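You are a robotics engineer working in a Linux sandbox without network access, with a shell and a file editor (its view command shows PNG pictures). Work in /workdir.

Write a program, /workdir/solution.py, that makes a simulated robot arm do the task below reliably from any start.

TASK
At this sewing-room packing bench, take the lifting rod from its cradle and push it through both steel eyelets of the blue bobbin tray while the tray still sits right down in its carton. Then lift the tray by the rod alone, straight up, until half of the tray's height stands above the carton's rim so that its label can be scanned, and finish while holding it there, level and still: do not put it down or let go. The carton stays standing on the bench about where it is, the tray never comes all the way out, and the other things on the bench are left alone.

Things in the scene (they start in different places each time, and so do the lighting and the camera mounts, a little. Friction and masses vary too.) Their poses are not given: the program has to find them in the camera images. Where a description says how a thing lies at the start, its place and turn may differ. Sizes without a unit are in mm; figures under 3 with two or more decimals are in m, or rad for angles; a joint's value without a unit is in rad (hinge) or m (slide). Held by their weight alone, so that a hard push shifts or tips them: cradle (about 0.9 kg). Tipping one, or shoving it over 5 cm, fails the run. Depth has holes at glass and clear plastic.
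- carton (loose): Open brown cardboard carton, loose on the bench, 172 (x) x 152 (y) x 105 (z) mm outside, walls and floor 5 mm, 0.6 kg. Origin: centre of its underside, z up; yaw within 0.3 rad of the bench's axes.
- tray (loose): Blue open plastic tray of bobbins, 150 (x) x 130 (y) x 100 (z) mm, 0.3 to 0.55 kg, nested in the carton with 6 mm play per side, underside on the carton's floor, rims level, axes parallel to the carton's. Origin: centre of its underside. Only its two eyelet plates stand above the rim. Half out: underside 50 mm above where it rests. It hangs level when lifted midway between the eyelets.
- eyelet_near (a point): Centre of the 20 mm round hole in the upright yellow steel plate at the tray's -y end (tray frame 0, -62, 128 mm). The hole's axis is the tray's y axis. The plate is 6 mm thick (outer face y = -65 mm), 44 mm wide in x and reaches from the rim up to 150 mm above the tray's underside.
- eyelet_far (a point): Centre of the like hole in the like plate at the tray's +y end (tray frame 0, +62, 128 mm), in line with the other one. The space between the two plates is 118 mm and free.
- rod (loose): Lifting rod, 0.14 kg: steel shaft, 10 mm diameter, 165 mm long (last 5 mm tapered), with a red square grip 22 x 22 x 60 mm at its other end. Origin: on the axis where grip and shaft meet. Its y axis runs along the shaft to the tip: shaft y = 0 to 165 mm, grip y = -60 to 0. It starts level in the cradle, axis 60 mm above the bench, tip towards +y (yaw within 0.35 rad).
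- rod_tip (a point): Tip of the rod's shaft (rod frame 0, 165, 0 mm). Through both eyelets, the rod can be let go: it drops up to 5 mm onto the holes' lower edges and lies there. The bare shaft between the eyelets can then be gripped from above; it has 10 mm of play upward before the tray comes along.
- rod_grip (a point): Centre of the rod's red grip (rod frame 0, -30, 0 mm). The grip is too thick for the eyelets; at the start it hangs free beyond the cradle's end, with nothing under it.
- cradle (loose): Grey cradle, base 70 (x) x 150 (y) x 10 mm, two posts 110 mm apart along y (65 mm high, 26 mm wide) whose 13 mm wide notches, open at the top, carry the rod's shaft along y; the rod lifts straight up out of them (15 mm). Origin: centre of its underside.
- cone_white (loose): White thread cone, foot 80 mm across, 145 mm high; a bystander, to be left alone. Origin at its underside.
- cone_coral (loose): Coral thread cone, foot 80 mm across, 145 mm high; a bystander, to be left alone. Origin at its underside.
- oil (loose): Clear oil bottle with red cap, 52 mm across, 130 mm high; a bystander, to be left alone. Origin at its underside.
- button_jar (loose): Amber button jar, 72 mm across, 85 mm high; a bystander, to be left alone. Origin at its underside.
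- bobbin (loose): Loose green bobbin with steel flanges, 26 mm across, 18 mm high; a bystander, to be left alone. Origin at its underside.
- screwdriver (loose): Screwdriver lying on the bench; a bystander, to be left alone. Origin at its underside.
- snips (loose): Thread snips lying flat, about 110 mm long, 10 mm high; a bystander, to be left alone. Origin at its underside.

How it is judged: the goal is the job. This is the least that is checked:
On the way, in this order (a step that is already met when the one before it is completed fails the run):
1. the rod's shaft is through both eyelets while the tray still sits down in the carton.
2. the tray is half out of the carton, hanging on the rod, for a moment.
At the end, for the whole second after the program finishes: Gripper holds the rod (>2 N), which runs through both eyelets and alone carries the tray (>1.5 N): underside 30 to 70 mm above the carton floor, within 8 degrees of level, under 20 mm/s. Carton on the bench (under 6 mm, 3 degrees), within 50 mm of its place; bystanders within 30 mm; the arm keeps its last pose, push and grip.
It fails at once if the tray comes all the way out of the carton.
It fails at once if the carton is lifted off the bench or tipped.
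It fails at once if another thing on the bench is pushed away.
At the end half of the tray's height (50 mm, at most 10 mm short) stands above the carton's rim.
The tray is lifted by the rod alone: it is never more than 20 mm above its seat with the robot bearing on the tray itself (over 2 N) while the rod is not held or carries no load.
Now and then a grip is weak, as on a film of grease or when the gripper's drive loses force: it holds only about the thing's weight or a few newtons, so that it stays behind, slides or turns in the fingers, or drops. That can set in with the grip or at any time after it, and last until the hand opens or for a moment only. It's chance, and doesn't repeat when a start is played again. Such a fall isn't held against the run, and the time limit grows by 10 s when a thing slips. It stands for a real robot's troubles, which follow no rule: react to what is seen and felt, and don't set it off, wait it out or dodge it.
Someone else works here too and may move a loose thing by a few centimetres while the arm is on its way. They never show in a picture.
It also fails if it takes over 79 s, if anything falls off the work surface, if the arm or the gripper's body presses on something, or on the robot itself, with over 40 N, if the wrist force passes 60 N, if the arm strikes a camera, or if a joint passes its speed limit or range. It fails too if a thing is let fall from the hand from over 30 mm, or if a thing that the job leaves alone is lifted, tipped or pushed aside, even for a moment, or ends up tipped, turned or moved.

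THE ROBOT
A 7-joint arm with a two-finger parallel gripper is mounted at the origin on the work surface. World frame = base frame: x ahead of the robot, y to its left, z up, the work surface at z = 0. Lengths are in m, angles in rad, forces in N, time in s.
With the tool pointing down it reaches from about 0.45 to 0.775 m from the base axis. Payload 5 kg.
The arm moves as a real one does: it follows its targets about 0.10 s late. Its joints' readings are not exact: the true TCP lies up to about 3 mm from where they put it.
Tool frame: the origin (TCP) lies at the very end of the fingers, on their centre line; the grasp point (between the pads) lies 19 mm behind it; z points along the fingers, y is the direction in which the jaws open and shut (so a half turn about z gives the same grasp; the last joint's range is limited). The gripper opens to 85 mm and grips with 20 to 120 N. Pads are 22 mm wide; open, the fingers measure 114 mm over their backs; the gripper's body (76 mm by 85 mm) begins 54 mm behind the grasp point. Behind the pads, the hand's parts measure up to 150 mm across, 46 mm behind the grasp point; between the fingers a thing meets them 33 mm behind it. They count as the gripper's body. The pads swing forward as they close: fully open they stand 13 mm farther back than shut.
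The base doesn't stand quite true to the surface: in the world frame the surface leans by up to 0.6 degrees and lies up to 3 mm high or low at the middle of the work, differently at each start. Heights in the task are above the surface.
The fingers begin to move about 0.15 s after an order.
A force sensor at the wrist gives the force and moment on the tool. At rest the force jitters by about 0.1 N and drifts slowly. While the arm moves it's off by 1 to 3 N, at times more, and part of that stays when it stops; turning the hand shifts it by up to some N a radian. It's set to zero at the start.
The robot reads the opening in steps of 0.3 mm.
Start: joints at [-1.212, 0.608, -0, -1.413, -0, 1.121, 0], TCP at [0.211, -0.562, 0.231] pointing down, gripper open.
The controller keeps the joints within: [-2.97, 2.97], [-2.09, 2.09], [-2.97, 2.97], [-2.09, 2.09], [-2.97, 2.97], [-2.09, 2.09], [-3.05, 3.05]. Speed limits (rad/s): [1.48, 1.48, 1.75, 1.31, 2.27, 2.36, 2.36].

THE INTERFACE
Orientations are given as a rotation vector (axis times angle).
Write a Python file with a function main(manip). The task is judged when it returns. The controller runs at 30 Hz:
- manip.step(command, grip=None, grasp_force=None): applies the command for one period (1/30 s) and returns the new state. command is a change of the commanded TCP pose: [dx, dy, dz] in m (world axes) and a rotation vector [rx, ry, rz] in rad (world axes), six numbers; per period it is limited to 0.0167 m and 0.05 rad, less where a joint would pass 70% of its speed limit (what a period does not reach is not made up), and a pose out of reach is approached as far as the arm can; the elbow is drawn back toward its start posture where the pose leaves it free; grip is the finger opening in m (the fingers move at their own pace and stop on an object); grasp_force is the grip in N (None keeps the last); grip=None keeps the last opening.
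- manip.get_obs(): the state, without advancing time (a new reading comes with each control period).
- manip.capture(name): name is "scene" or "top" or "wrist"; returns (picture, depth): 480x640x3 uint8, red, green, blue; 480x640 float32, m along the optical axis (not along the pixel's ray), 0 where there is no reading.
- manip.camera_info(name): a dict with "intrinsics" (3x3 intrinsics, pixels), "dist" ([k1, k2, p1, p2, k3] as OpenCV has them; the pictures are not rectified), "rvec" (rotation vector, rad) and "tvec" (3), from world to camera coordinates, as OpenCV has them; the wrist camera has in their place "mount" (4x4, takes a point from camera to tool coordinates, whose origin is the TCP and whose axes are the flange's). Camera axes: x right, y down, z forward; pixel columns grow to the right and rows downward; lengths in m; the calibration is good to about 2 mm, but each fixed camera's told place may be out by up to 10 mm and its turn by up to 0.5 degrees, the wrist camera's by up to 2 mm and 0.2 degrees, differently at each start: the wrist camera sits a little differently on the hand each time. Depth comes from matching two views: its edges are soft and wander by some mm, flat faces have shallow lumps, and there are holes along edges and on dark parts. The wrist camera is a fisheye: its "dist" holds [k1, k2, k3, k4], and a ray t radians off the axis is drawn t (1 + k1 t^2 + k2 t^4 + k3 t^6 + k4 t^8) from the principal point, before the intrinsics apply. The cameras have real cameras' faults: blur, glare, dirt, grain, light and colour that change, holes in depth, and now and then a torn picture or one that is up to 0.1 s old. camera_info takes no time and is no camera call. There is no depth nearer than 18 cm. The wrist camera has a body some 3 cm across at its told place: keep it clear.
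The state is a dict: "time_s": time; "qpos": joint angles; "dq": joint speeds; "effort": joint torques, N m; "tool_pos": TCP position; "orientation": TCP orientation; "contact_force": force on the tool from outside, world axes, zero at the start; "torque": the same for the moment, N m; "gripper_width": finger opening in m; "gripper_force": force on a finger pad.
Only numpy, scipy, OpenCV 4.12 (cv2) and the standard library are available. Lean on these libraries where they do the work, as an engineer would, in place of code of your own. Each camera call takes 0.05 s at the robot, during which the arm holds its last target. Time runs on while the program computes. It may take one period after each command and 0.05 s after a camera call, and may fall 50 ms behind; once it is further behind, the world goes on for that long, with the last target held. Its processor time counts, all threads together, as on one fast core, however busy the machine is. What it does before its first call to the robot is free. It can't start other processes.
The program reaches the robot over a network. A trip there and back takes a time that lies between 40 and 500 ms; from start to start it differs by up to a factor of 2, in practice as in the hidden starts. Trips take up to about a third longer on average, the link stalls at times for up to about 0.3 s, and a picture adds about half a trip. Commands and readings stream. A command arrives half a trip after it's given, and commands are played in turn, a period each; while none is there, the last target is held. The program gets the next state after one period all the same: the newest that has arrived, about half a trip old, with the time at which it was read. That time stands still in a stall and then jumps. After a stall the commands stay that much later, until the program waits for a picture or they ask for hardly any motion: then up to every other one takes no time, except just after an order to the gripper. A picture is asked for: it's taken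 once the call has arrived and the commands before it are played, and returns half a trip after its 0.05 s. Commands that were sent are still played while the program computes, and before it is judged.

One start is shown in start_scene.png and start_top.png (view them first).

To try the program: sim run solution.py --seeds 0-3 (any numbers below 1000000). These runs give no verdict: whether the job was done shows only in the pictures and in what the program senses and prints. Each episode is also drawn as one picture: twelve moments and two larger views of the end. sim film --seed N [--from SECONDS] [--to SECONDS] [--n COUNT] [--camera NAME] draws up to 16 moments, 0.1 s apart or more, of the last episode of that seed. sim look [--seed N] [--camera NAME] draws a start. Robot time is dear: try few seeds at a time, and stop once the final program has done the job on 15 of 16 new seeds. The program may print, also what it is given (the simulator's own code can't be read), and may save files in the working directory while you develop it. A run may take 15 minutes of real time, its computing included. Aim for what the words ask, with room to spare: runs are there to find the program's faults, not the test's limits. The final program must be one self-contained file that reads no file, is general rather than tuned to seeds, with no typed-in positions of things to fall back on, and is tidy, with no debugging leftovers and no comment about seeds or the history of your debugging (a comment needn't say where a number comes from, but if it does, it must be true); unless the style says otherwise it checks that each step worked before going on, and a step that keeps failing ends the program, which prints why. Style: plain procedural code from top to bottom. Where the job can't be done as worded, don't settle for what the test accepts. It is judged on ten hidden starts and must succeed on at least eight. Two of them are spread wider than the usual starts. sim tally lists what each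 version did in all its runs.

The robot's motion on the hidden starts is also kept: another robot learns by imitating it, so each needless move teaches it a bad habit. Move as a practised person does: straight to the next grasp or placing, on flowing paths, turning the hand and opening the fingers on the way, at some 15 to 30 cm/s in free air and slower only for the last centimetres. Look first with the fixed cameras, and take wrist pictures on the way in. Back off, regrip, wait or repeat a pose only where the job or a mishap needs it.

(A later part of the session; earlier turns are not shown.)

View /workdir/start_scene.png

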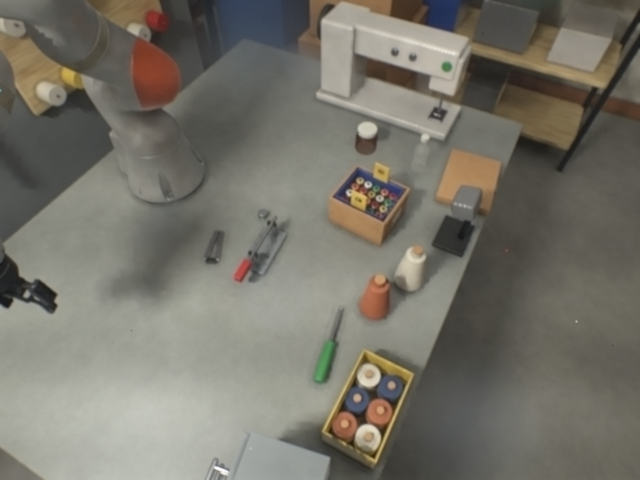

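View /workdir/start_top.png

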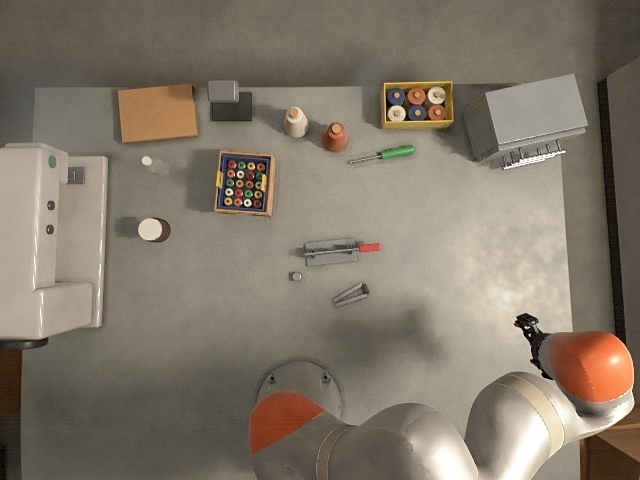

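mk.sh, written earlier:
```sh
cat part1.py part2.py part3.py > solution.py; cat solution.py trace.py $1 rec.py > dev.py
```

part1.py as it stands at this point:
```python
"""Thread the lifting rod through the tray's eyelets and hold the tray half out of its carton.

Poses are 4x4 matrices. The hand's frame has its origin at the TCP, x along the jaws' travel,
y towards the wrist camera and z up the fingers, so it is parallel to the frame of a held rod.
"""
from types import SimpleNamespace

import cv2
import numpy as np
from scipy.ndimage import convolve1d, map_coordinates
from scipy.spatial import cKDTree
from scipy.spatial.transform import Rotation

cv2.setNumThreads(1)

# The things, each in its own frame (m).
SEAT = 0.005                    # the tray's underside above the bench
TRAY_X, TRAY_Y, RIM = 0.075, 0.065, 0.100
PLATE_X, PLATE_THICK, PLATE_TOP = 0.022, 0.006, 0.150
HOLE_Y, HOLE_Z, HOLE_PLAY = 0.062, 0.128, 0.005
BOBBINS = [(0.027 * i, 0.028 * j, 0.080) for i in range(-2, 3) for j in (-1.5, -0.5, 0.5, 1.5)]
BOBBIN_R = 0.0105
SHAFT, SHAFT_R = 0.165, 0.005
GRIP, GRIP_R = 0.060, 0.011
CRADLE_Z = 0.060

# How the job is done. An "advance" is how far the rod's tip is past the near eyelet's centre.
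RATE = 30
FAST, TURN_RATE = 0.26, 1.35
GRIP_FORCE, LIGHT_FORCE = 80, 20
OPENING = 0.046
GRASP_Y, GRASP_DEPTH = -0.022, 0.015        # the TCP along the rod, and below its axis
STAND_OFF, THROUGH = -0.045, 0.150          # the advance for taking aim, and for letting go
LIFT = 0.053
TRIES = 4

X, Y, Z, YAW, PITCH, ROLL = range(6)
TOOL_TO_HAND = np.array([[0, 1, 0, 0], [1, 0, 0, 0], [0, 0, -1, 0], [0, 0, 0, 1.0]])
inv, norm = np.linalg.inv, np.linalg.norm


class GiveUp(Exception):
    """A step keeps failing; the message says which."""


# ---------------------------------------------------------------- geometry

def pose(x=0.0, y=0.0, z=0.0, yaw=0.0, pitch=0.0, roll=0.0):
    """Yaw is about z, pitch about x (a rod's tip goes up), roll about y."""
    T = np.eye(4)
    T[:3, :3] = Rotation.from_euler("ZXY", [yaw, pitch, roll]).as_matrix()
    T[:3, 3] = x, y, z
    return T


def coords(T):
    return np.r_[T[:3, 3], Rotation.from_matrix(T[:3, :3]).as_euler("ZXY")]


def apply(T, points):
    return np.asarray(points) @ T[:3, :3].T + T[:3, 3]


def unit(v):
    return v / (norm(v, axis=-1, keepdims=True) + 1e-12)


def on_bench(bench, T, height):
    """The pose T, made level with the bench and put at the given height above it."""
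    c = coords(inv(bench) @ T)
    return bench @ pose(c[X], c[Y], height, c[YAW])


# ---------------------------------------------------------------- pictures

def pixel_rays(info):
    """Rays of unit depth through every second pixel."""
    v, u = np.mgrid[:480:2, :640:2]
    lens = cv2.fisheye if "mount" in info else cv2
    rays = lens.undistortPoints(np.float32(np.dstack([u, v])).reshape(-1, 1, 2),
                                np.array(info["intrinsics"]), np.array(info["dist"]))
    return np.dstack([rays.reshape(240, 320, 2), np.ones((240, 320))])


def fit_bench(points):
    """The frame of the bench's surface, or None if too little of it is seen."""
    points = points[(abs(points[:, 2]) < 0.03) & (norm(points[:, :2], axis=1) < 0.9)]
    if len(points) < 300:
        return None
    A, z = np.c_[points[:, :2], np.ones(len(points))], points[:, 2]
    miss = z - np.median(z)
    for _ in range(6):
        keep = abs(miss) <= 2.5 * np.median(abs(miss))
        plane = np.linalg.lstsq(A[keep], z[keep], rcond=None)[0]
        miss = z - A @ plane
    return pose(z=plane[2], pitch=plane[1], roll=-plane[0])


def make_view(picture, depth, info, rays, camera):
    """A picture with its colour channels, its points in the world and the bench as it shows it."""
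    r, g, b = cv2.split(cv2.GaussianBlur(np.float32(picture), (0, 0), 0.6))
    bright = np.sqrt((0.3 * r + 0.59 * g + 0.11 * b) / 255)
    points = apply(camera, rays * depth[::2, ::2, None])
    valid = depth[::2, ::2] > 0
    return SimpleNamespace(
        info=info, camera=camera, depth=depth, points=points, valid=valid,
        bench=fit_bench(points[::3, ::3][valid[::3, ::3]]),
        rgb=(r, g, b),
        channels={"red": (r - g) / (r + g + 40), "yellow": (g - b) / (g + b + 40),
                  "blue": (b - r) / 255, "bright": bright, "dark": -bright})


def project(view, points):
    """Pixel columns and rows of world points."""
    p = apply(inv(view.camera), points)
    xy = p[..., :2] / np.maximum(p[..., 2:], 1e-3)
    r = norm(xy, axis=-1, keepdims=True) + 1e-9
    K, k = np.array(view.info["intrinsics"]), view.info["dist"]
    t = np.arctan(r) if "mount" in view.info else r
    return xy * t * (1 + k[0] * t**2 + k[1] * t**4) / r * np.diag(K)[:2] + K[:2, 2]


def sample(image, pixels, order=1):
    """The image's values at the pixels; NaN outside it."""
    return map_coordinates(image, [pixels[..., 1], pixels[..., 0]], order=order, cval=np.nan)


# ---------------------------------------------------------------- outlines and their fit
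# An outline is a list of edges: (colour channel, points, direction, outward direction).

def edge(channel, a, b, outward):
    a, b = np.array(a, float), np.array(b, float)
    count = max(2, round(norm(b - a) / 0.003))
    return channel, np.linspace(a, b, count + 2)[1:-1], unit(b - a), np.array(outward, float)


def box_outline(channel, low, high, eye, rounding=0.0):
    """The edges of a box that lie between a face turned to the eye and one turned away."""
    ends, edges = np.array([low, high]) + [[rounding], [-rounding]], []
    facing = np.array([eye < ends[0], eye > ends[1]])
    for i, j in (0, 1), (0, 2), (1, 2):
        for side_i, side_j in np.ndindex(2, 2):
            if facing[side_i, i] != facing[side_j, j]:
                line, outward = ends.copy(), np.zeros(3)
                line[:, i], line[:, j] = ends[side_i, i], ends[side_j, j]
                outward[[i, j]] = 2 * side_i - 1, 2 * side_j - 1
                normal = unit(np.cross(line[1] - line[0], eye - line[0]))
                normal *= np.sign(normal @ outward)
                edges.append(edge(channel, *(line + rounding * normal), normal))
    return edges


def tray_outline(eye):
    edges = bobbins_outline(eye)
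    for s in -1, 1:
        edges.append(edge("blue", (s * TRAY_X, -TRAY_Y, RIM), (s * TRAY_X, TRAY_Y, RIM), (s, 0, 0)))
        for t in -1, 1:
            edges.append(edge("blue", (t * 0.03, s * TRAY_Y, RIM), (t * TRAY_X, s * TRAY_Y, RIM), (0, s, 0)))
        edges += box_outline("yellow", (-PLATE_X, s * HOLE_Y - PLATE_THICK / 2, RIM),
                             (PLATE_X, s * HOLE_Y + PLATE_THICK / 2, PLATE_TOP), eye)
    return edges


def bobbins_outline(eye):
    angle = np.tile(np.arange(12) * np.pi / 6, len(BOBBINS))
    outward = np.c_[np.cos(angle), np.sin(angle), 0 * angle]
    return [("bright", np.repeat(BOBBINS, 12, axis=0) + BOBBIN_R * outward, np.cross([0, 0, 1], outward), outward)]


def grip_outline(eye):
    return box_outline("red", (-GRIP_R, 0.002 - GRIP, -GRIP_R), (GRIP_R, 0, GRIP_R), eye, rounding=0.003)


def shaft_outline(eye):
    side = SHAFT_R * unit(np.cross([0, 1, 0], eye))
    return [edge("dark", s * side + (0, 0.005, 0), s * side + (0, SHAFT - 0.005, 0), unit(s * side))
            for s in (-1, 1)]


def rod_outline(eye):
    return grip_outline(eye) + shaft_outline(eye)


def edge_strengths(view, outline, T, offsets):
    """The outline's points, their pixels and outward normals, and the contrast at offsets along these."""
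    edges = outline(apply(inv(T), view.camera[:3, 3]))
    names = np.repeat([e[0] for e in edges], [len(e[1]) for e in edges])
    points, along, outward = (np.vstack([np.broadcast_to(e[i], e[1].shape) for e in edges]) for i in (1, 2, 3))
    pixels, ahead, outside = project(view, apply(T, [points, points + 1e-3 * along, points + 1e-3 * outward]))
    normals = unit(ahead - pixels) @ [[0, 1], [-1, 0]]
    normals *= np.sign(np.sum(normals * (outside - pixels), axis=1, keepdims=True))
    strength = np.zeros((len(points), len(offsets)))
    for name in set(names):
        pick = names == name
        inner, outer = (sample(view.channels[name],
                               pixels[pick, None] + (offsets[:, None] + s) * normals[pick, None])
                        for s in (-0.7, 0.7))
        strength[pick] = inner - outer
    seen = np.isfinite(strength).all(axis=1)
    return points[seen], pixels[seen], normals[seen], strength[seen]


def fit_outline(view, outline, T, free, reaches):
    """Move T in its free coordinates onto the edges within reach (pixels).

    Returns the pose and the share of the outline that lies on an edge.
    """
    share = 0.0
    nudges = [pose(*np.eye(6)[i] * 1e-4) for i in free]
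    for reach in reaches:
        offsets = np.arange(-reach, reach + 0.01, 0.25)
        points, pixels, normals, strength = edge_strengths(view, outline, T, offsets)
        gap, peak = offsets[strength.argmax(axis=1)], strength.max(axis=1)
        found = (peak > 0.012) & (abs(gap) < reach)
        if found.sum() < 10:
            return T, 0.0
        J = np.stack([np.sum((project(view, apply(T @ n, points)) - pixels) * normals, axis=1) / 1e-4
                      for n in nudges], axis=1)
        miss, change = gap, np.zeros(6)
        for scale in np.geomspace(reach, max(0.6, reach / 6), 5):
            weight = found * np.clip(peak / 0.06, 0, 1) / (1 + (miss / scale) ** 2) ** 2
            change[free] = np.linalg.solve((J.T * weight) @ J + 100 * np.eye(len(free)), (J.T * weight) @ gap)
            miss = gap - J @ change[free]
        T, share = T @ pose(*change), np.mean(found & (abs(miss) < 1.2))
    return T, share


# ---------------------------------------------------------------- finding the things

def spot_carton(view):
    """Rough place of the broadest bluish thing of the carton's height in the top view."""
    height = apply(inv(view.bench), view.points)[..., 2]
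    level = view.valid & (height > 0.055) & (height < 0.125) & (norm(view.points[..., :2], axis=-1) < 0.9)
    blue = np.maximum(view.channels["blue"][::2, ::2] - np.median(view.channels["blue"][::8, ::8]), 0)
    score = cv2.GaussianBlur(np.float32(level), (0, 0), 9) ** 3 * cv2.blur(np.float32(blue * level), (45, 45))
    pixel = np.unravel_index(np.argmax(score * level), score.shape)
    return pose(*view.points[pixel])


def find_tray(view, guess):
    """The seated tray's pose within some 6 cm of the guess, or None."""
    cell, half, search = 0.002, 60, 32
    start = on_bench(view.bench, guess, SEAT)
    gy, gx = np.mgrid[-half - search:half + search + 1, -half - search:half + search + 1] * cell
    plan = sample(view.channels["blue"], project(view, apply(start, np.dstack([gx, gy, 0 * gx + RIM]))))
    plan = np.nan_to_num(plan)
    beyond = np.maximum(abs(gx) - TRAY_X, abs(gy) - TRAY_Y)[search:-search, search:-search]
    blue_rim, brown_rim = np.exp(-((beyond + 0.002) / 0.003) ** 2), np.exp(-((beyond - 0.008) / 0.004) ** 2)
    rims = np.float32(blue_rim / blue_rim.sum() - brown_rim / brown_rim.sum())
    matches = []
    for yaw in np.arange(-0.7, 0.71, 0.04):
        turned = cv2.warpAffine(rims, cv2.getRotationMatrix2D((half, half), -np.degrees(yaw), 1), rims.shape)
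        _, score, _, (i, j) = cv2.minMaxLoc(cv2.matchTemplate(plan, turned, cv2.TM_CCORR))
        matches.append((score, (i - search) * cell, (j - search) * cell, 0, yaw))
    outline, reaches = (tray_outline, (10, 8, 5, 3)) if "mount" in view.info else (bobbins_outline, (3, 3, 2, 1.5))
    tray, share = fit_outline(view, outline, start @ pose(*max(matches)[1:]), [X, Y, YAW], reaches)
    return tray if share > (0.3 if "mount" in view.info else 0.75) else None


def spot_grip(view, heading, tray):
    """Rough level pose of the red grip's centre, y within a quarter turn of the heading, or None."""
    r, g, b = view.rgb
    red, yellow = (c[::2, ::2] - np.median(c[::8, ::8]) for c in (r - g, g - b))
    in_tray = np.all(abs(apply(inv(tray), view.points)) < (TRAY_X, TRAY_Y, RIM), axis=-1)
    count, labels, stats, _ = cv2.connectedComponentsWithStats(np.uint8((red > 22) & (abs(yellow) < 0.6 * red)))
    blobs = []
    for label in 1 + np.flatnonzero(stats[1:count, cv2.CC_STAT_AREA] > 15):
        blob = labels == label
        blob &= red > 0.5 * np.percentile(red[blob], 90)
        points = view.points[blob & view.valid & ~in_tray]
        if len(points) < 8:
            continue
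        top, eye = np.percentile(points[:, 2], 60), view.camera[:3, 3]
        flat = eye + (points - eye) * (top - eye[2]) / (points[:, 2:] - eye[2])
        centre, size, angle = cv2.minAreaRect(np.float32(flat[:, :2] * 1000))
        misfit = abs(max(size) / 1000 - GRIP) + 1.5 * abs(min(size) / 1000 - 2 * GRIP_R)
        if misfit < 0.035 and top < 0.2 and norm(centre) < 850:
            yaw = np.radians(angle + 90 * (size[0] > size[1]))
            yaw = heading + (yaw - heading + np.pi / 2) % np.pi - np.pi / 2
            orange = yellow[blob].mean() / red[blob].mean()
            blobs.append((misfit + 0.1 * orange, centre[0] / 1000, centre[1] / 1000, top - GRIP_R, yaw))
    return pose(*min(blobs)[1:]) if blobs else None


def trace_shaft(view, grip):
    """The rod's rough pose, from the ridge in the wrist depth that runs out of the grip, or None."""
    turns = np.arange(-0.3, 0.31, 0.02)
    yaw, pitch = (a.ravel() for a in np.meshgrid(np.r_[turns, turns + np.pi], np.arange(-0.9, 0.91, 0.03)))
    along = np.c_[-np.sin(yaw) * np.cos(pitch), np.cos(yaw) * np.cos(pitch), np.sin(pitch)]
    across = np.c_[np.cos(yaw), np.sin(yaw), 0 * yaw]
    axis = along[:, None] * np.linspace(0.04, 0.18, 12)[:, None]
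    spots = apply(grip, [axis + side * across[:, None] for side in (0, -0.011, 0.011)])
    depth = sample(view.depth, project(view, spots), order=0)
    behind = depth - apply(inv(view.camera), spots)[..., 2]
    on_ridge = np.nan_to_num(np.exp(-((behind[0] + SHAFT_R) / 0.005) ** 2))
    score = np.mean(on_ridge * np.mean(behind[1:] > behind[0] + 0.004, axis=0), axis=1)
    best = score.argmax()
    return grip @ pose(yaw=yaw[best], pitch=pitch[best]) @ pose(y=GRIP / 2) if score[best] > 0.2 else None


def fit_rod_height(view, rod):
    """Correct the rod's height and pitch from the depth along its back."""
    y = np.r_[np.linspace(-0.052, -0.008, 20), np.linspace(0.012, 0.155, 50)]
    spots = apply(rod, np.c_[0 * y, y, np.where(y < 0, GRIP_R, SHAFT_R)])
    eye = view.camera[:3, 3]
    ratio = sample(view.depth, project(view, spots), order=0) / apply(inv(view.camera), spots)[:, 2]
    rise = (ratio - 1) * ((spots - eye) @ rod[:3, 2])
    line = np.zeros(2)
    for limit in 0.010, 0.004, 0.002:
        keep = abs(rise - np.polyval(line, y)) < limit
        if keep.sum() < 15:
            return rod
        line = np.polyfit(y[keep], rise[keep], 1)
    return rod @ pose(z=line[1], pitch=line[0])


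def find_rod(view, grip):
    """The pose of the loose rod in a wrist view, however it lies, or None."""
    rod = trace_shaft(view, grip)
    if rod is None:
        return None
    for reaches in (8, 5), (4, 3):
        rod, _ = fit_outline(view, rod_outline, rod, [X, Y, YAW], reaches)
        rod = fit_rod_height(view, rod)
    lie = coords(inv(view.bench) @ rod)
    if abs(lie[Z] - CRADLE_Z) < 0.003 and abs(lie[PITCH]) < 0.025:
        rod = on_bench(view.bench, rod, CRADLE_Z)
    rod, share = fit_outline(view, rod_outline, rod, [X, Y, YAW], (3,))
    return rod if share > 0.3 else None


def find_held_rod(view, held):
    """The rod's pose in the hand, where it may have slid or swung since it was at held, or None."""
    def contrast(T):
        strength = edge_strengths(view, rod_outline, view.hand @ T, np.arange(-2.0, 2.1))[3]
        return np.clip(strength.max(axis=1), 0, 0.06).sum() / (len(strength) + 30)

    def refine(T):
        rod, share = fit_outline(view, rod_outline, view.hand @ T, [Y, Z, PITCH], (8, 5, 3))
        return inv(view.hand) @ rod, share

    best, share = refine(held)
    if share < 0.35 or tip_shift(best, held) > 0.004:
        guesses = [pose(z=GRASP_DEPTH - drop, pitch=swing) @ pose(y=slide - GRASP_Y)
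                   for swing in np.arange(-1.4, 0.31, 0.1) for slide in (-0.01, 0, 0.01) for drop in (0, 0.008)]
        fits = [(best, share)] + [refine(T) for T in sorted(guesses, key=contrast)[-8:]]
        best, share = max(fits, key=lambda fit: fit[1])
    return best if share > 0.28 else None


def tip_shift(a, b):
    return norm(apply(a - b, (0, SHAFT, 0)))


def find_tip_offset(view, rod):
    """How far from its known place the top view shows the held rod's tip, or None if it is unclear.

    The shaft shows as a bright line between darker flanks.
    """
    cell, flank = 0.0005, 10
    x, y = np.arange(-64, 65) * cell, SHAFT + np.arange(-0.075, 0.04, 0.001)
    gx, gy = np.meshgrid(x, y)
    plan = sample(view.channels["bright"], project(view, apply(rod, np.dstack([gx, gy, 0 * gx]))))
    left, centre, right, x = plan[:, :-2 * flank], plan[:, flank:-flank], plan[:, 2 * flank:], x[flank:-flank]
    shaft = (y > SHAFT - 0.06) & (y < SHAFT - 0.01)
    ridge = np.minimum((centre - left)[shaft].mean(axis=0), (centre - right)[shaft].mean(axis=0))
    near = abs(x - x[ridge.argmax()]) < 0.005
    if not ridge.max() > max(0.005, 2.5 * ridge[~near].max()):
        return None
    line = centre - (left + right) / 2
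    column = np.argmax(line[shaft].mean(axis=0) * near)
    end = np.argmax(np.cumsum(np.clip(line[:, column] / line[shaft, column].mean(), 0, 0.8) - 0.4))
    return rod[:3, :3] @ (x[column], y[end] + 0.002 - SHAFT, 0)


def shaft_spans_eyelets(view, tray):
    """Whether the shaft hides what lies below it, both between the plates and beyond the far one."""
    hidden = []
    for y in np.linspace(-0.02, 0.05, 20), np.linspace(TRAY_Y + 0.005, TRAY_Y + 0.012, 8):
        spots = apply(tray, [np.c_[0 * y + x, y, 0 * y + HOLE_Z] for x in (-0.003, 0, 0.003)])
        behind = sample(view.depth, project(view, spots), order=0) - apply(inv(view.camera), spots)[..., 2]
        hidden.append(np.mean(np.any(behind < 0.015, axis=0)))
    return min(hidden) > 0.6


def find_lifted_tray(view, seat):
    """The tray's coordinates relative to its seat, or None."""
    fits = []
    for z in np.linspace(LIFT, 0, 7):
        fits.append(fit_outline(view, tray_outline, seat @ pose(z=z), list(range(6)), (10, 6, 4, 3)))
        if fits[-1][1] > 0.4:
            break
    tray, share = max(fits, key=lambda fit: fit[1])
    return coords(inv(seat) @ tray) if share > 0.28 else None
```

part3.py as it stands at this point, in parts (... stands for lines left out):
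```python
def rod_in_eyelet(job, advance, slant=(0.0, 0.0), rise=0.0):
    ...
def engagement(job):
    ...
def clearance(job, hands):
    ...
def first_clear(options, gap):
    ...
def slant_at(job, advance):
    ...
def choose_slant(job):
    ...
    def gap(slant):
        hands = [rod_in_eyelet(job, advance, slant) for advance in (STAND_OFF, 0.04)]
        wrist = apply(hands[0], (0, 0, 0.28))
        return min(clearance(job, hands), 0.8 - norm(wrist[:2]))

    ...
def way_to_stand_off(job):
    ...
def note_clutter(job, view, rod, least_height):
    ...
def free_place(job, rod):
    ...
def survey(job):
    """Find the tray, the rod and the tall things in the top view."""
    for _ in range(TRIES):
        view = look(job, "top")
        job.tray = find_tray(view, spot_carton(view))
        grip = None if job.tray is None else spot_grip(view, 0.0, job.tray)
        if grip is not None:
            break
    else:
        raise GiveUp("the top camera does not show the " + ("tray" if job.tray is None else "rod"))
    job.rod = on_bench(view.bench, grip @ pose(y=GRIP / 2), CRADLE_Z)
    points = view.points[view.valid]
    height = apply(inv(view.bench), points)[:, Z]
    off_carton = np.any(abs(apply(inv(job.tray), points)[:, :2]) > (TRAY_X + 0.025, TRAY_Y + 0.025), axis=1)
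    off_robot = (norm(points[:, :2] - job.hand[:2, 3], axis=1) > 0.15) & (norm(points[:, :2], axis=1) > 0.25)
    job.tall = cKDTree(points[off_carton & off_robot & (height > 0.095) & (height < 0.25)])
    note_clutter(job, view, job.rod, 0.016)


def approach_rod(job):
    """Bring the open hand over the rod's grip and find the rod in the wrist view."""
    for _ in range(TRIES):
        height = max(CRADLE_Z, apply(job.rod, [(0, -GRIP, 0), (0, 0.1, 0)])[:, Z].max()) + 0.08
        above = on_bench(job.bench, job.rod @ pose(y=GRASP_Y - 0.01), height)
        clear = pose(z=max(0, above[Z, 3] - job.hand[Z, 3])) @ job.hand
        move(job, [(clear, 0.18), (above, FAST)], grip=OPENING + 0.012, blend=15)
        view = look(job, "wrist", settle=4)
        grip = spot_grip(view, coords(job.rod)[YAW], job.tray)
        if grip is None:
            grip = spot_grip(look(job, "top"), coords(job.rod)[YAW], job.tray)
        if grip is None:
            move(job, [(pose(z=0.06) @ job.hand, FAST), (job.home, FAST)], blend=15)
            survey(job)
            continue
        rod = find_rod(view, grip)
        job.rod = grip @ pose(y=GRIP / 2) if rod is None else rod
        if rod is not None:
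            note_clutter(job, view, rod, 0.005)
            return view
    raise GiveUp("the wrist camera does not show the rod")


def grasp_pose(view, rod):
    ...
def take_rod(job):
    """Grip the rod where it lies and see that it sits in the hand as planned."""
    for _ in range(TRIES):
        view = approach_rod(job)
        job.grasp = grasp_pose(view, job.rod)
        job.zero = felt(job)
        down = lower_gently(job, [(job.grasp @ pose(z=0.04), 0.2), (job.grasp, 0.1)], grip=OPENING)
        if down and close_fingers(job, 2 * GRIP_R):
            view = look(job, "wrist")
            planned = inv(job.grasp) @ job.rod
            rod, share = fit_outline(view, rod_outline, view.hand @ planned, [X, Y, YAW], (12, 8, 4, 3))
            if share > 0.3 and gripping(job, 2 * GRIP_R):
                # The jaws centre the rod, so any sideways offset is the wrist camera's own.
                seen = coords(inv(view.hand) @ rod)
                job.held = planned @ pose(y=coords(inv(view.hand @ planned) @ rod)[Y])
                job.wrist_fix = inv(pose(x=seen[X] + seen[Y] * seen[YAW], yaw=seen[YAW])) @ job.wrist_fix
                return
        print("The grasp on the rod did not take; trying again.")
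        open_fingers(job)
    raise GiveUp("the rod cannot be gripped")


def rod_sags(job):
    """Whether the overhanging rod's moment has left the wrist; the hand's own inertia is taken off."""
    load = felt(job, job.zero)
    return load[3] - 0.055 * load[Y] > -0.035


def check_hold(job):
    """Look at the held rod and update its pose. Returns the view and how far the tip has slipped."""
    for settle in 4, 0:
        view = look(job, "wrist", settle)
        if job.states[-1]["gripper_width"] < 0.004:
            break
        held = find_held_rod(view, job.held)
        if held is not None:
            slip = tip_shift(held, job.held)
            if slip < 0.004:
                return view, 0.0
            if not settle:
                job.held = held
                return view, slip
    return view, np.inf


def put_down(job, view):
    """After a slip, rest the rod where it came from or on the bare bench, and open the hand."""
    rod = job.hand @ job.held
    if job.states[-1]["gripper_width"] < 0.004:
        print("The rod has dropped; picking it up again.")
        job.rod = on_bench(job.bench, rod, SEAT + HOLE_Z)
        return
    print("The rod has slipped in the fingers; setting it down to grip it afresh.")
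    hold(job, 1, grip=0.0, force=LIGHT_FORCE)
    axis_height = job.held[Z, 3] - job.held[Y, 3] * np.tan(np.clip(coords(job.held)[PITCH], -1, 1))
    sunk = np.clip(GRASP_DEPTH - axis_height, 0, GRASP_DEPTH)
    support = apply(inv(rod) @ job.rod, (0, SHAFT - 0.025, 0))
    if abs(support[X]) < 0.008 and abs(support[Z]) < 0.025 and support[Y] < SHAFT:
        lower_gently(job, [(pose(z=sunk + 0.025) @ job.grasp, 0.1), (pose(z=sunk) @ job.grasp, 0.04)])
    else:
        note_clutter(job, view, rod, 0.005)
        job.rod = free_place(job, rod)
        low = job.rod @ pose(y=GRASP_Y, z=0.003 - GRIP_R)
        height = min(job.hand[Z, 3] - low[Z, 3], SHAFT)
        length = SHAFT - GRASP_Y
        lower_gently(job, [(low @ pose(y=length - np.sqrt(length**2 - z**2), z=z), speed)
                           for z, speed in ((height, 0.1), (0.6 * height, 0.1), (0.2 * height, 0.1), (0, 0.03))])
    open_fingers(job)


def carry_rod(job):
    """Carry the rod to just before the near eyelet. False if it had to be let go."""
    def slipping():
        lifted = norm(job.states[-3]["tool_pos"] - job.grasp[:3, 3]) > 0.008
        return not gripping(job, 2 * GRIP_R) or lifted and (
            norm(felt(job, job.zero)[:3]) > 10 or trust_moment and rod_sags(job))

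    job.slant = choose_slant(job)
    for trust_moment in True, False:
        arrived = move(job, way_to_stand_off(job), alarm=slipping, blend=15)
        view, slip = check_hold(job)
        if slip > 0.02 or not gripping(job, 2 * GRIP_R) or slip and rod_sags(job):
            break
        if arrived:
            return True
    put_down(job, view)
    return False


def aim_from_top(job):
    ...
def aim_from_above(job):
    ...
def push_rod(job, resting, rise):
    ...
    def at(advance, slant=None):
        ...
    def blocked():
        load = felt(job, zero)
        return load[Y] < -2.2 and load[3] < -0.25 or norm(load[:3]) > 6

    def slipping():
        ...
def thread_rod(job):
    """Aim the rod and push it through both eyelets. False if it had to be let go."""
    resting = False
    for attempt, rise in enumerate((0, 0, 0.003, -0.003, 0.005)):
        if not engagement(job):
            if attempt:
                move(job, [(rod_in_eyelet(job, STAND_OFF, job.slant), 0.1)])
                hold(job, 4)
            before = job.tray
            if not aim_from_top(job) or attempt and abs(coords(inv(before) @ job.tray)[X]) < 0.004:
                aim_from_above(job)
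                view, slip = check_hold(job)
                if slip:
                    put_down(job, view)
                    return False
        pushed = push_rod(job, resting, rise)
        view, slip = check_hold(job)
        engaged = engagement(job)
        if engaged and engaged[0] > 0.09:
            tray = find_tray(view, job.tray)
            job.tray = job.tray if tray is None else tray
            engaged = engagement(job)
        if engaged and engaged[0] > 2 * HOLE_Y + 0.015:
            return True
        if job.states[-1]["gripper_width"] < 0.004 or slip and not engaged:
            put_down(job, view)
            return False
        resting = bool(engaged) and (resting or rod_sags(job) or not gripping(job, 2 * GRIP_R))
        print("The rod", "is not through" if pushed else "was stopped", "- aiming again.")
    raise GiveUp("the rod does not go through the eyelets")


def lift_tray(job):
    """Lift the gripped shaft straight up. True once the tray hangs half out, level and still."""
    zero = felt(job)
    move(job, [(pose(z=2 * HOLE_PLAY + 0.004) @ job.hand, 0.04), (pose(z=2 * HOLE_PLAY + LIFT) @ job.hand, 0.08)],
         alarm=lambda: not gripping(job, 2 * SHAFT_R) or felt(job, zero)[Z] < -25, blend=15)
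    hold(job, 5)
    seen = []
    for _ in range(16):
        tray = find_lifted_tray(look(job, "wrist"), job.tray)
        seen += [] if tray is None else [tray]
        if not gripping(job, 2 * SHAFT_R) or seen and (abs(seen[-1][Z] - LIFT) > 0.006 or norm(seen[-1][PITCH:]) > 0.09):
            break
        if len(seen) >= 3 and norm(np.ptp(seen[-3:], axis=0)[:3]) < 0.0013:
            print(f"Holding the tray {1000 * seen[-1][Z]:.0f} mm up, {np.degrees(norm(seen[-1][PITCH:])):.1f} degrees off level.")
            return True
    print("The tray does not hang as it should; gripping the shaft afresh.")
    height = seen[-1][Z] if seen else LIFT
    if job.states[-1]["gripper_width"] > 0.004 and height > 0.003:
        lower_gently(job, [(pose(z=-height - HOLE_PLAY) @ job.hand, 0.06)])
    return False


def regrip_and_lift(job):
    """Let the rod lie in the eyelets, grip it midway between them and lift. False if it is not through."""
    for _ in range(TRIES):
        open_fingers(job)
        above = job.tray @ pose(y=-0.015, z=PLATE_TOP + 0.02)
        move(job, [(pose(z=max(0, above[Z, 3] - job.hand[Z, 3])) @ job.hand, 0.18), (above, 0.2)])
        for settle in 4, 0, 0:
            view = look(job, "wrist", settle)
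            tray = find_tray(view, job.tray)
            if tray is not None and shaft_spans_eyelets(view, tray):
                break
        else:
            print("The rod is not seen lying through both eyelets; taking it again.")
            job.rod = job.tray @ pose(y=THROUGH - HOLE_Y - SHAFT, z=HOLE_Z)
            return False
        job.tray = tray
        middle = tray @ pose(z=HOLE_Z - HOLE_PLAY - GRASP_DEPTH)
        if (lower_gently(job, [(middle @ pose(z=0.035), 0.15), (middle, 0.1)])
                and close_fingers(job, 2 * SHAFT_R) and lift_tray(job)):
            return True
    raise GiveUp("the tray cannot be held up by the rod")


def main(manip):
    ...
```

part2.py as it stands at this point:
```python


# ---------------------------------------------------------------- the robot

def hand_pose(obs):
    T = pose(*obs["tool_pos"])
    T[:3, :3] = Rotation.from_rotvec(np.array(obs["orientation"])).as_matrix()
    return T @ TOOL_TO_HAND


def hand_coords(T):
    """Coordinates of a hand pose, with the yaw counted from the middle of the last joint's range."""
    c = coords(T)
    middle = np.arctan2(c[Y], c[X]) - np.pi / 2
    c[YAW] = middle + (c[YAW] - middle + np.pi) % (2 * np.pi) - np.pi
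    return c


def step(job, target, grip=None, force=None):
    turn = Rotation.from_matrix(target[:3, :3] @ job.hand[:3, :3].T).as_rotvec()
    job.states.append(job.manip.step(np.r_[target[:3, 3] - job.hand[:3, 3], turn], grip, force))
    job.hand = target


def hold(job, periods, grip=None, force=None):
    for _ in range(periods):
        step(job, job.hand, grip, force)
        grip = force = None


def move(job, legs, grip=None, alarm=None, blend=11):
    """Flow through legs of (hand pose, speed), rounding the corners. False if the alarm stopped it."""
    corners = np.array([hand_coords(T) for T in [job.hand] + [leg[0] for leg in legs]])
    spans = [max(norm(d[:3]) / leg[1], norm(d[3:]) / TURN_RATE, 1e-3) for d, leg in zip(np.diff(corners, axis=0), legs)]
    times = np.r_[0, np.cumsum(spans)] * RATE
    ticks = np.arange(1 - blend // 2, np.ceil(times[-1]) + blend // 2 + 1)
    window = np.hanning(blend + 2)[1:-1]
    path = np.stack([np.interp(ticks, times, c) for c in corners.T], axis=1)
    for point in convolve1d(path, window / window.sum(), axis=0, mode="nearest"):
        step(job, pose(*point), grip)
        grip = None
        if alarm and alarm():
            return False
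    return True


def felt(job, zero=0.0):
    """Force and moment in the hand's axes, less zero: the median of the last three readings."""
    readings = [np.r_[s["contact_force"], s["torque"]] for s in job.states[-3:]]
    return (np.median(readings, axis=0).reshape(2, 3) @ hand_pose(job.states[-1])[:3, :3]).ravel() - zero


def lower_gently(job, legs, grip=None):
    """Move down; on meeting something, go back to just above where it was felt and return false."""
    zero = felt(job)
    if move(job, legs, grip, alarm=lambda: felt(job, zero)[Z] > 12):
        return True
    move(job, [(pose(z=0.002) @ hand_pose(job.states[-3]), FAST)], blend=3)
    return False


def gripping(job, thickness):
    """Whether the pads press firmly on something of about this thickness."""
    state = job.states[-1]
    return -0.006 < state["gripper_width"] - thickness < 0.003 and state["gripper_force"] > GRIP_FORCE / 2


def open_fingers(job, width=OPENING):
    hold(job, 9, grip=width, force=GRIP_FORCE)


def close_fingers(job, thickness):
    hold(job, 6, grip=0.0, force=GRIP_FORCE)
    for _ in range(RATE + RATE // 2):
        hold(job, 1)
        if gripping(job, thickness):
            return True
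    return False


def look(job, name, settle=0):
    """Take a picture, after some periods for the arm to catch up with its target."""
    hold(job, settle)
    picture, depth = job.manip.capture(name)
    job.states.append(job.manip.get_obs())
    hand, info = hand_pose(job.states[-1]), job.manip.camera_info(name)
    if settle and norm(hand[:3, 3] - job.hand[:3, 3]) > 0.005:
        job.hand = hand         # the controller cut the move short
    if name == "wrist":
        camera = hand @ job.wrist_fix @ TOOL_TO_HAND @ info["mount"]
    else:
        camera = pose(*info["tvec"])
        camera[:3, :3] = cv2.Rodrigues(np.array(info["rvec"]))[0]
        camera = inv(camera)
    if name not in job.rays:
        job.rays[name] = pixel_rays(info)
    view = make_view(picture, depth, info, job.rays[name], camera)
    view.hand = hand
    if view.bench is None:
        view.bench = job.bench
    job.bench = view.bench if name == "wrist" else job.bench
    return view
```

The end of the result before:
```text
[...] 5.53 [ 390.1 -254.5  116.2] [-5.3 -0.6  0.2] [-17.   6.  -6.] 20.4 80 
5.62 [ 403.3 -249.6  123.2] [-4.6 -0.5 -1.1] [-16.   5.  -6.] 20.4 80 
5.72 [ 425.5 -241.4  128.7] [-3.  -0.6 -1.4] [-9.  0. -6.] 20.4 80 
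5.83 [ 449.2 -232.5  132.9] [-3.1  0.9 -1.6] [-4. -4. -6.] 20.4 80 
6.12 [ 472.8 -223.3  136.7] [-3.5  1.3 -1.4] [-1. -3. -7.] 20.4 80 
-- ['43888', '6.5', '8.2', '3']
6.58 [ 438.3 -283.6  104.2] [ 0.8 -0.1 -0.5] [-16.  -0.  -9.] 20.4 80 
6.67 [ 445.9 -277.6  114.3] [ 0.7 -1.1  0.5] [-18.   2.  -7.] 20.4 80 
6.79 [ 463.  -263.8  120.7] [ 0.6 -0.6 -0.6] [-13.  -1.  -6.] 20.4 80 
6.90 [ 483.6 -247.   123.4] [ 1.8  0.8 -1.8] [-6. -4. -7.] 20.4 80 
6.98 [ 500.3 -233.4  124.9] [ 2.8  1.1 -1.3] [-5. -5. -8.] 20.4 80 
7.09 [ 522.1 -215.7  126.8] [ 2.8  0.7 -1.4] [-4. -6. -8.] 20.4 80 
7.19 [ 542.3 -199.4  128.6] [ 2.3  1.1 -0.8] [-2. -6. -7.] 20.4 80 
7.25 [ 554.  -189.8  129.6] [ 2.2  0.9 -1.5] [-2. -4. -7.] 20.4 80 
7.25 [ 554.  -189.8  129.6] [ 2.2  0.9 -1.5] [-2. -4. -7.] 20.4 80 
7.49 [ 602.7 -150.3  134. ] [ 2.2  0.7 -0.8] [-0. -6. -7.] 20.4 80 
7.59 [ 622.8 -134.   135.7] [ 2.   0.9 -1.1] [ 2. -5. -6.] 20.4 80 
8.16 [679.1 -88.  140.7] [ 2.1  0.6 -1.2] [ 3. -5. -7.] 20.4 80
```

```bash
cd /workdir; cat > ed.py <<'E'
class F:
    def __init__(s,n): s.n=n; s.s=open(n).read()
    def R(s,a,b):
        assert a in s.s,a
        s.s=s.s.replace(a,b); open(s.n,'w').write(s.s)
    def fn(s,name,text):
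        a=s.s.index('def %s('%name); b=s.s.find('\n\n\n',a); b=len(s.s)-1 if b<0 else b
        s.s=s.s[:a]+text.strip('\n')+s.s[b:]; open(s.n,'w').write(s.s)
p1,p2,p3=F('part1.py'),F('part2.py'),F('part3.py')
E
python3 - <<'E'
from ed import *
p1.R("GRIP_FORCE, LIGHT_FORCE = 80, 20","GRIP_FORCE = 80")
p1.R("FAST, TURN_RATE = 0.26, 1.35","FAST, TURN_RATE, ELBOW_RATE = 0.26, 1.35, 0.72")
p1.R('''# How the job is done.''','''# The arm (m, and N m for the moment that the hand's weight adds per radian of pitch).
SHOULDER_Z, UPPER_ARM, FOREARM, WRIST_TO_TCP = 0.36, 0.42, 0.40, 0.30
HAND_MOMENT = 1.28

# How the job is done.''')
p1.R('''CRADLE_Z)
    rod, share''','''CRADLE_Z)
    elif lie[Z] < GRIP_R + 0.005 and lie[PITCH] < -0.02:
        rod = on_bench(view.bench, rod, GRIP_R) @ pose(pitch=(SHAFT_R - GRIP_R) / SHAFT)
    rod, share''')
p1.R("        if fits[-1][1] > 0.4:","        if fits[-1][1] > 0.43:")
p2.fn('move','''
def elbow_angle(hand):
    span = norm(apply(hand, (0, 0, WRIST_TO_TCP)) - (0, 0, SHOULDER_Z))
    return np.arccos(min(1, (span**2 - UPPER_ARM**2 - FOREARM**2) / (2 * UPPER_ARM * FOREARM)))


def move(job, legs, grip=None, alarm=None, blend=11):
    """Flow through legs of (hand pose, speed), rounding the corners. False if the alarm stopped it."""
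    knots, times = [hand_coords(job.hand)], [0.0]
    for goal, speed in legs:
        for knot in np.linspace(knots[-1], hand_coords(goal), 6)[1:]:
            change, bend = knot - knots[-1], elbow_angle(pose(*knot)) - elbow_angle(pose(*knots[-1]))
            span = max(norm(change[:3]) / speed, norm(change[3:]) / TURN_RATE, abs(bend) / ELBOW_RATE, 1e-4)
            knots.append(knot)
            times.append(times[-1] + span * RATE)
    ticks = np.arange(1 - blend // 2, np.ceil(times[-1]) + blend // 2 + 1)
    window = np.hanning(blend + 2)[1:-1]
    path = np.stack([np.interp(ticks, times, c) for c in np.transpose(knots)], axis=1)
    for point in convolve1d(path, window / window.sum(), axis=0, mode="nearest"):
        step(job, pose(*point), grip)
        grip = None
        if alarm and alarm():
            return False
    return True
''')
p2.fn('step','''
def step(job, target, grip=None):
    turn = Rotation.from_matrix(target[:3, :3] @ job.hand[:3, :3].T).as_rotvec()
    command = np.r_[target[:3, 3] - job.hand[:3, 3], turn]
    job.states.append(job.manip.step(command, grip, None if grip is None else GRIP_FORCE))
    job.hand = target
''')
p2.fn('hold','''
def hold(job, periods, grip=None):
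    for _ in range(periods):
        step(job, job.hand, grip)
        grip = None
''')
p2.fn('felt','''
def felt(job, zero=0.0, count=3):
    """Force and moment in the hand's axes, less zero: the median of the last readings."""
    hand = hand_pose(job.states[-1])
    readings = [np.r_[s["contact_force"], s["torque"]] for s in job.states[-count:]]
    load = (np.median(readings, axis=0).reshape(2, 3) @ hand[:3, :3]).ravel()
    load[MOMENT_X] += HAND_MOMENT * hand[Z, Y]
    return load - zero
''')
p1.R("TOOL_TO_HAND =","MOMENT_X = 3\nTOOL_TO_HAND =")
p2.fn('open_fingers','''
def hand_is_empty(job):
    return job.states[-1]["gripper_width"] < 0.004


def open_fingers(job):
    hold(job, 9, grip=OPENING)
''')
p2.fn('close_fingers','''
def close_fingers(job, thickness):
    """Grip, noting the empty hand's load just before the pads touch. True if the grip is firm."""
    hold(job, 8, grip=0.0)
    job.zero = felt(job, count=7)
    for _ in range(RATE):
        hold(job, 1)
        if gripping(job, thickness):
            return True
    return False
''')
p2.fn('look','''
def look(job, name, settle=0):
    """Take a picture with the arm at rest, after some periods for it to catch up with its target."""
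    for periods in settle, 2, 2:
        hold(job, periods)
        picture, depth = job.manip.capture(name)
        job.states.append(job.manip.get_obs())
        if np.abs(job.states[-1]["dq"]).max() < 0.02:
            break
    hand, info = hand_pose(job.states[-1]), job.manip.camera_info(name)
    shortfall = coords(inv(job.hand) @ hand)
    if norm(shortfall[:3]) > 0.0008 or norm(shortfall[3:]) > 0.005:
        job.hand = hand         # the controller does not make up what it cut from a move
    if name == "wrist":
        camera = hand @ job.wrist_fix @ TOOL_TO_HAND @ info["mount"]
    else:
        camera = pose(*info["tvec"])
        camera[:3, :3] = cv2.Rodrigues(np.array(info["rvec"]))[0]
        camera = inv(camera)
    if name not in job.rays:
        job.rays[name] = pixel_rays(info)
    view = make_view(picture, depth, info, job.rays[name], camera)
    view.hand = hand
    if view.bench is None:
        view.bench = job.bench
    elif name == "wrist":
        job.bench = view.bench
    return view
''')
p3.R('''        wrist = apply(hands[0], (0, 0, 0.28))
        return min(clearance(job, hands), 0.8 - norm(wrist[:2]))''','''        reach_left = 0.045 * (elbow_angle(hands[0]) - 0.2)
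        return min(clearance(job, hands), reach_left)''')
p3.fn('take_rod','''
def true_up_wrist_camera(job):
    """The jaws centre the rod, so its sideways offset in the picture is the camera's error.

    False if the rod is not where it should be in the hand.
    """
    for _ in range(2):
        view = look(job, "wrist")
        rod, share = fit_outline(view, rod_outline, view.hand @ job.held, [X, Y, YAW], (12, 8, 4, 3))
        seen = coords(inv(view.hand) @ rod)
        if share > 0.35 and abs(seen[X]) < 0.004 and abs(seen[YAW]) < 0.02:
            job.held[Y, 3] = seen[Y]
            job.wrist_fix = inv(pose(x=seen[X] + seen[Y] * seen[YAW], yaw=seen[YAW])) @ job.wrist_fix
            return True
    return find_held_rod(view, job.held) is not None


def take_rod(job):
    """Grip the rod where it lies."""
    for _ in range(TRIES):
        view = approach_rod(job)
        job.grasp = grasp_pose(view, job.rod)
        job.held = inv(job.grasp) @ job.rod
        in_cradle = np.allclose(job.rod, on_bench(view.bench, job.rod, CRADLE_Z), atol=1e-4)
        if (lower_gently(job, [(job.grasp @ pose(z=0.04), 0.2), (job.grasp, 0.1)], grip=OPENING)
                and close_fingers(job, 2 * GRIP_R) and (not in_cradle or true_up_wrist_camera(job))):
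            if gripping(job, 2 * GRIP_R):
                return
            print("The grip on the rod has gone weak; gripping afresh.")
            open_fingers(job)
            if close_fingers(job, 2 * GRIP_R):
                return
        print("The grasp on the rod did not take; trying again.")
        open_fingers(job)
    raise GiveUp("the rod cannot be gripped")
''')
p3.fn('rod_sags','''
def rod_sags(job):
    """Whether the overhanging rod's moment has left the wrist; the hand's own inertia is taken off."""
    load = felt(job, job.zero, count=5)
    return load[MOMENT_X] - 0.055 * load[Y] > -0.03
''')
p3.fn('check_hold','''
def check_hold(job, tolerance=0.004):
    """Look at the held rod, and update its pose if two pictures show that it has slipped.

    Returns the view, and whether the rod still sits well enough in the fingers to go on.
    """
    for settle in 4, 3:
        view = look(job, "wrist", settle)
        if hand_is_empty(job):
            return view, False
        held = find_held_rod(view, job.held)
        if held is not None and tip_shift(held, job.held) < tolerance:
            return view, True
    if held is None:
        return view, False
    print("The rod has shifted in the fingers.")
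    job.held = held
    fingertips = inv(held)[:3, 3]
    return view, abs(coords(held)[PITCH]) < 0.35 and fingertips[Z] < -0.002 and -GRIP < fingertips[Y] < 0
''')
p3.fn('put_down','''
def put_down(job, view):
    """After a slip, rest the rod where it came from or on the bare bench, and open the hand."""
    rod = job.hand @ job.held
    if hand_is_empty(job):
        print("The rod has dropped; picking it up again.")
        job.rod = on_bench(job.bench, rod, CRADLE_Z + 0.04)
        return
    print("Setting the rod down to grip it afresh.")
    pinch = apply(inv(job.held), (0, 0, GRASP_DEPTH))[Y]        # the rod turns about this point of its axis
    pivot = apply(job.held, (0, pinch, 0))
    support = apply(inv(rod) @ job.rod, (0, SHAFT - 0.025, 0))
    if abs(support[X]) < 0.005 and abs(support[Z]) < 0.02 and support[Y] < SHAFT:
        low = job.rod @ pose(y=pinch, z=0.003) @ pose(*-pivot)
        legs = [(pose(z=min(0.02, job.hand[Z, 3] - low[Z, 3])) @ low, 0.1), (low, 0.04)]
    else:
        note_clutter(job, view, rod, 0.005)
        job.rod = free_place(job, rod)
        length, lowest = SHAFT - pinch, 0.006 + max(0, pivot[Z] - GRIP_R)
        height = np.clip(apply(inv(job.rod) @ job.hand, pivot)[Z], lowest, 0.9 * length)
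        arc = zip(np.linspace(height, lowest, 5), (0.1, 0.1, 0.1, 0.08, 0.04))
        legs = [(job.rod @ pose(y=SHAFT - np.sqrt(length**2 - z**2), z=z) @ pose(*-pivot), speed) for z, speed in arc]
    lower_gently(job, legs)
    open_fingers(job)
''')
p3.R('''    for trust_moment in True, False:
        arrived = move(job, way_to_stand_off(job), alarm=slipping, blend=15)
        view, slip = check_hold(job)
        if slip > 0.02 or not gripping(job, 2 * GRIP_R) or slip and rod_sags(job):
            break
        if arrived:
            return True
''','''    for trust_moment in True, True, False:
        before = job.held
        arrived = move(job, way_to_stand_off(job), alarm=slipping, blend=15)
        view, usable = check_hold(job)
        if not usable or not gripping(job, 2 * GRIP_R) or job.held is not before and rod_sags(job):
            break
        if arrived:
            return True
''')
p3.R("return load[Y] < -2.2 and load[3] < -0.25 or norm(load[:3]) > 6","return load[Y] < -2.5 or norm(load[:3]) > 6")
p3.R('''                view, slip = check_hold(job)
                if slip:
''','''                view, usable = check_hold(job)
                if not usable:
''')
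p3.R('''        view, slip = check_hold(job)
        engaged''','''        view, usable = check_hold(job, 0.008 if pushed else 0.004)
        engaged''')
p3.R('''job.states[-1]["gripper_width"] < 0.004 or slip and not engaged''','''hand_is_empty(job) or not engaged and not (usable and gripping(job, 2 * GRIP_R))''')
p3.fn('lift_tray','''
def lift_tray(job):
    """Lift the gripped shaft straight up. True once the tray hangs half out, level and still."""
    move(job, [(job.hand @ pose(z=2 * HOLE_PLAY + 0.004), 0.04), (job.hand @ pose(z=2 * HOLE_PLAY + LIFT), 0.08)],
         alarm=lambda: not gripping(job, 2 * SHAFT_R) or felt(job, job.zero)[Z] < -12, blend=15)
    hold(job, 4)
    seen, deadline = [], job.states[-1]["time_s"] + 8
    while job.states[-1]["time_s"] < deadline:
        tray = find_lifted_tray(look(job, "wrist"), job.tray)
        if tray is None:
            continue
        seen.append(tray)
        if not gripping(job, 2 * SHAFT_R) or abs(tray[Z] - LIFT) > 0.006 or norm(tray[PITCH:]) > 0.09:
            break
        sway = np.ptp(seen[-3:], axis=0)
        if len(seen) >= 3 and norm(sway[:2]) < 0.0018 and sway[Z] < 0.0008:
            tilt = np.degrees(norm(tray[PITCH:]))
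            print(f"Holding the tray {1000 * tray[Z]:.0f} mm up, {tilt:.1f} degrees off level.")
            return True
    print("The tray does not hang as it should; gripping the shaft afresh.")
    if not hand_is_empty(job) and felt(job, job.zero)[Z] < -2.5:
        raised = coords(inv(job.tray) @ job.hand)[Z] + GRASP_DEPTH - HOLE_Z - HOLE_PLAY
        height = min(raised, seen[-1][Z]) if seen else raised - 0.01
        lower_gently(job, [(job.hand @ pose(z=-max(0, height)), 0.07)])
    return False
''')
p3.R('''    for _ in range(TRIES):
        open_fingers(job)
        above = job.tray @ pose(y=-0.015, z=PLATE_TOP + 0.02)
        move(job, [(pose(z=max(0, above[Z, 3] - job.hand[Z, 3])) @ job.hand, 0.18), (above, 0.2)])
''','''    open_fingers(job)
    above = job.tray @ pose(y=-0.015, z=PLATE_TOP + 0.02)
    move(job, [(pose(z=above[Z, 3] - job.hand[Z, 3]) @ job.hand, 0.18), (above, 0.2)])
    for _ in range(TRIES):
''')
p3.R('''        if (lower_gently(job, [(middle @ pose(z=0.035), 0.15), (middle, 0.1)])
                and close_fingers(job, 2 * SHAFT_R) and lift_tray(job)):
            return True
''','''        lined_up = middle @ pose(z=0.6 * (job.hand[Z, 3] - middle[Z, 3]))
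        if lower_gently(job, [(lined_up, 0.15), (middle, 0.1)]) and close_fingers(job, 2 * SHAFT_R) and lift_tray(job):
            return True
        open_fingers(job)
''')
E
sh mk.sh; sim run dev.py --seeds 4,9,20,23,24 | grep -v drawn
```

```text
seed 4: ran (19.02 s, 0.48 s of it while the program computed)
  peaks (forces smoothed over 0.04 s; joint_speed as a share of its limit): {'wrist_N': 5.37, 'joint_speed': 0.54}
  printed:
    rec 55022
    0.1 tray [ 537.   102.9   -8.4 -394.5   -4.4    6.6] 0.98
    3.7 rod [ 517.7 -217.1   63.4  -47.2   -5.4    9.5] 0.76
    5.8 e_slant [0. 0.] 0.65
    7.7 held_rod ([23.5, 14.6, -7.2], 2) 0.67
    7.9 tray [ 536.8  102.9   -8.4 -393.8   -4.1    7.1] 0.97
    7.9 tip_offset [-9.4 -0.4  0.1] 0.97
    12.2 held_rod ([24.7, 15.0, 21.3], 4) 0.36
    12.2 tray ('rel', [-0.9, -5.4, 0.8, 1.3]) 0.64
    13.9 tray ('rel', [-0.3, -0.2, 0.6, -2.4]) 0.61
    17.2 lifted_tray [-0.3 51.9  8.3 -1.1] 0.44
    17.4 lifted_tray [-0.4 52.   6.4 -0.6] 0.47
    17.6 lifted_tray [ 0.3 52.   9.7 -8.5] 0.46
    Holding the tray 52 mm up, 0.7 degrees off level.
seed 9: ran (19.77 s, 0.5 s of it while the program computed)
  peaks (forces smoothed over 0.04 s; joint_speed as a share of its limit): {'wrist_N': 6.74, 'joint_speed': 0.55}
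  printed:
    rec 44924
    0.2 tray [666.1 155.6   3.9 401.1  -1.6   6.5] 0.97
    2.9 rod [ 388.2 -237.9   64.2 -391.7   -6.1    7. ] 0.69
    4.6 e_slant [   0. -300.] 0.62
    8.3 held_rod ([22.5, 14.2, -6.2], 2) 0.75
    8.4 tray [666.  155.6   4.3 403.9  -2.3   6.6] 0.95
    8.4 tip_offset [ 9.5  7.1 -1. ] 0.95
    12.9 held_rod ([22.2, 14.3, 12.1], 1) 0.47
    12.9 tray ('rel', [0.4, 1.6, -0.1, -6.2]) 0.58
    14.7 tray ('rel', [-0.8, 0.2, 0.5, 0.1]) 0.6
    18.0 lifted_tray [-1.4 50.5  9.4  9.8] 0.59
    18.2 lifted_tray [-1.4 50.6  9.8 10.1] 0.6
    18.4 lifted_tray [-0.6 50.5  9.2  3. ] 0.57
    Holding the tray 51 mm up, 0.6 degrees off level.
seed 20: ran (19.82 s, 0.47 s of it while the program computed)
  peaks (forces smoothed over 0.04 s; joint_speed as a share of its limit): {'wrist_N': 6.09, 'joint_speed': 0.55}
  printed:
    rec 88070
    0.2 tray [ 435.3   52.7    8.6 -151.   -13.5   -4.9] 1.0
    3.9 rod [ 551.7 -404.7   65.9 -167.4   -9.9   -2.1] 0.76
    5.7 e_slant [0. 0.] 0.55
    8.2 held_rod ([22.8, 14.8, -2.4], 1) 0.62
    8.4 tray [ 435.2   52.7    8.7 -148.7  -13.2   -5.1] 1.0
    8.4 tip_offset [ -3.4 -12.6   0.2] 1.0
    12.8 held_rod ([22.7, 14.5, 13.2], 2) 0.37
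    12.8 tray ('rel', [1.0, -4.1, 0.8, -4.9]) 0.51
    14.6 tray ('rel', [-0.3, -0.2, 0.8, -4.5]) 0.62
    17.9 lifted_tray [-1.1 50.9  2.6  8.7] 0.49
    18.2 lifted_tray [-0.9 50.9  3.3  6.4] 0.47
    18.4 lifted_tray [-0.2 51.1  3.3 -1.3] 0.5
    Holding the tray 51 mm up, 0.2 degrees off level.
seed 23: ran (20.57 s, 0.47 s of it while the program computed)
  peaks (forces smoothed over 0.04 s; joint_speed as a share of its limit): {'wrist_N': 6.31, 'joint_speed': 0.41}
  printed:
    rec 76808
    0.1 tray [ 557.7  256.2    6.2 -167.8   -4.5   -5. ] 0.98
    3.4 rod [ 497.  -358.5   66.1 -259.4   -8.8   -2.4] 0.68
    The grip on the rod has gone weak; gripping afresh.
    6.3 e_slant [0. 0.] 0.6
    9.2 held_rod ([22.4, 14.2, 8.5], 1) 0.74
    9.4 tray [ 557.7  256.2    6.5 -167.    -4.4   -5.6] 0.98
    9.4 tip_offset [ 1.5 -6.3  0. ] 0.98
    13.8 held_rod ([22.6, 13.9, 8.7], 0) 0.45
    13.8 tray ('rel', [0.9, -1.9, 1.1, -6.9]) 0.48
    15.6 tray ('rel', [0.3, -0.0, 0.6, 0.7]) 0.44
    18.8 lifted_tray [ 0.2 52.7  0.8 -2.7] 0.52
    19.0 lifted_tray [-0.3 52.6  0.2  1.3] 0.51
    19.2 lifted_tray [-0.5 52.6  0.5  2.6] 0.5
    Holding the tray 53 mm up, 0.1 degrees off level.
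seed 24: ran (19.46 s, 0.57 s of it while the program computed)
  peaks (forces smoothed over 0.04 s; joint_speed as a share of its limit): {'wrist_N': 5.23, 'joint_speed': 0.48}
  printed:
    rec 46844
    0.2 tray [447.  187.2  -0.1 336.5   9.8  -7.1] 0.98
    3.7 rod [ 592.7 -332.7   59.1  -25.4    6.2   -0.9] 0.54
    5.7 e_slant [0. 0.] 0.54
    8.1 held_rod ([22.5, 13.8, 27.8], 3) 0.74
    8.3 tray [447.  187.2   0.  336.8   9.9  -7.8] 0.98
    8.3 tip_offset [-8.3 19.3  0.3] 0.98
    12.4 held_rod ([22.6, 14.2, 50.8], 8) 0.43
    12.4 tray ('rel', [1.8, 3.4, 0.4, 0.6]) 0.45
    14.3 tray ('rel', [1.4, 1.8, 0.2, 1.0]) 0.45
    17.7 lifted_tray [  0.8  52.4  10.5 -11.5] 0.44
    17.9 lifted_tray [  0.8  52.5  10.  -12.1] 0.45
    18.1 lifted_tray [  0.8  52.5   9.7 -11.5] 0.45
    Holding the tray 53 mm up, 0.9 degrees off level.
5 run
```

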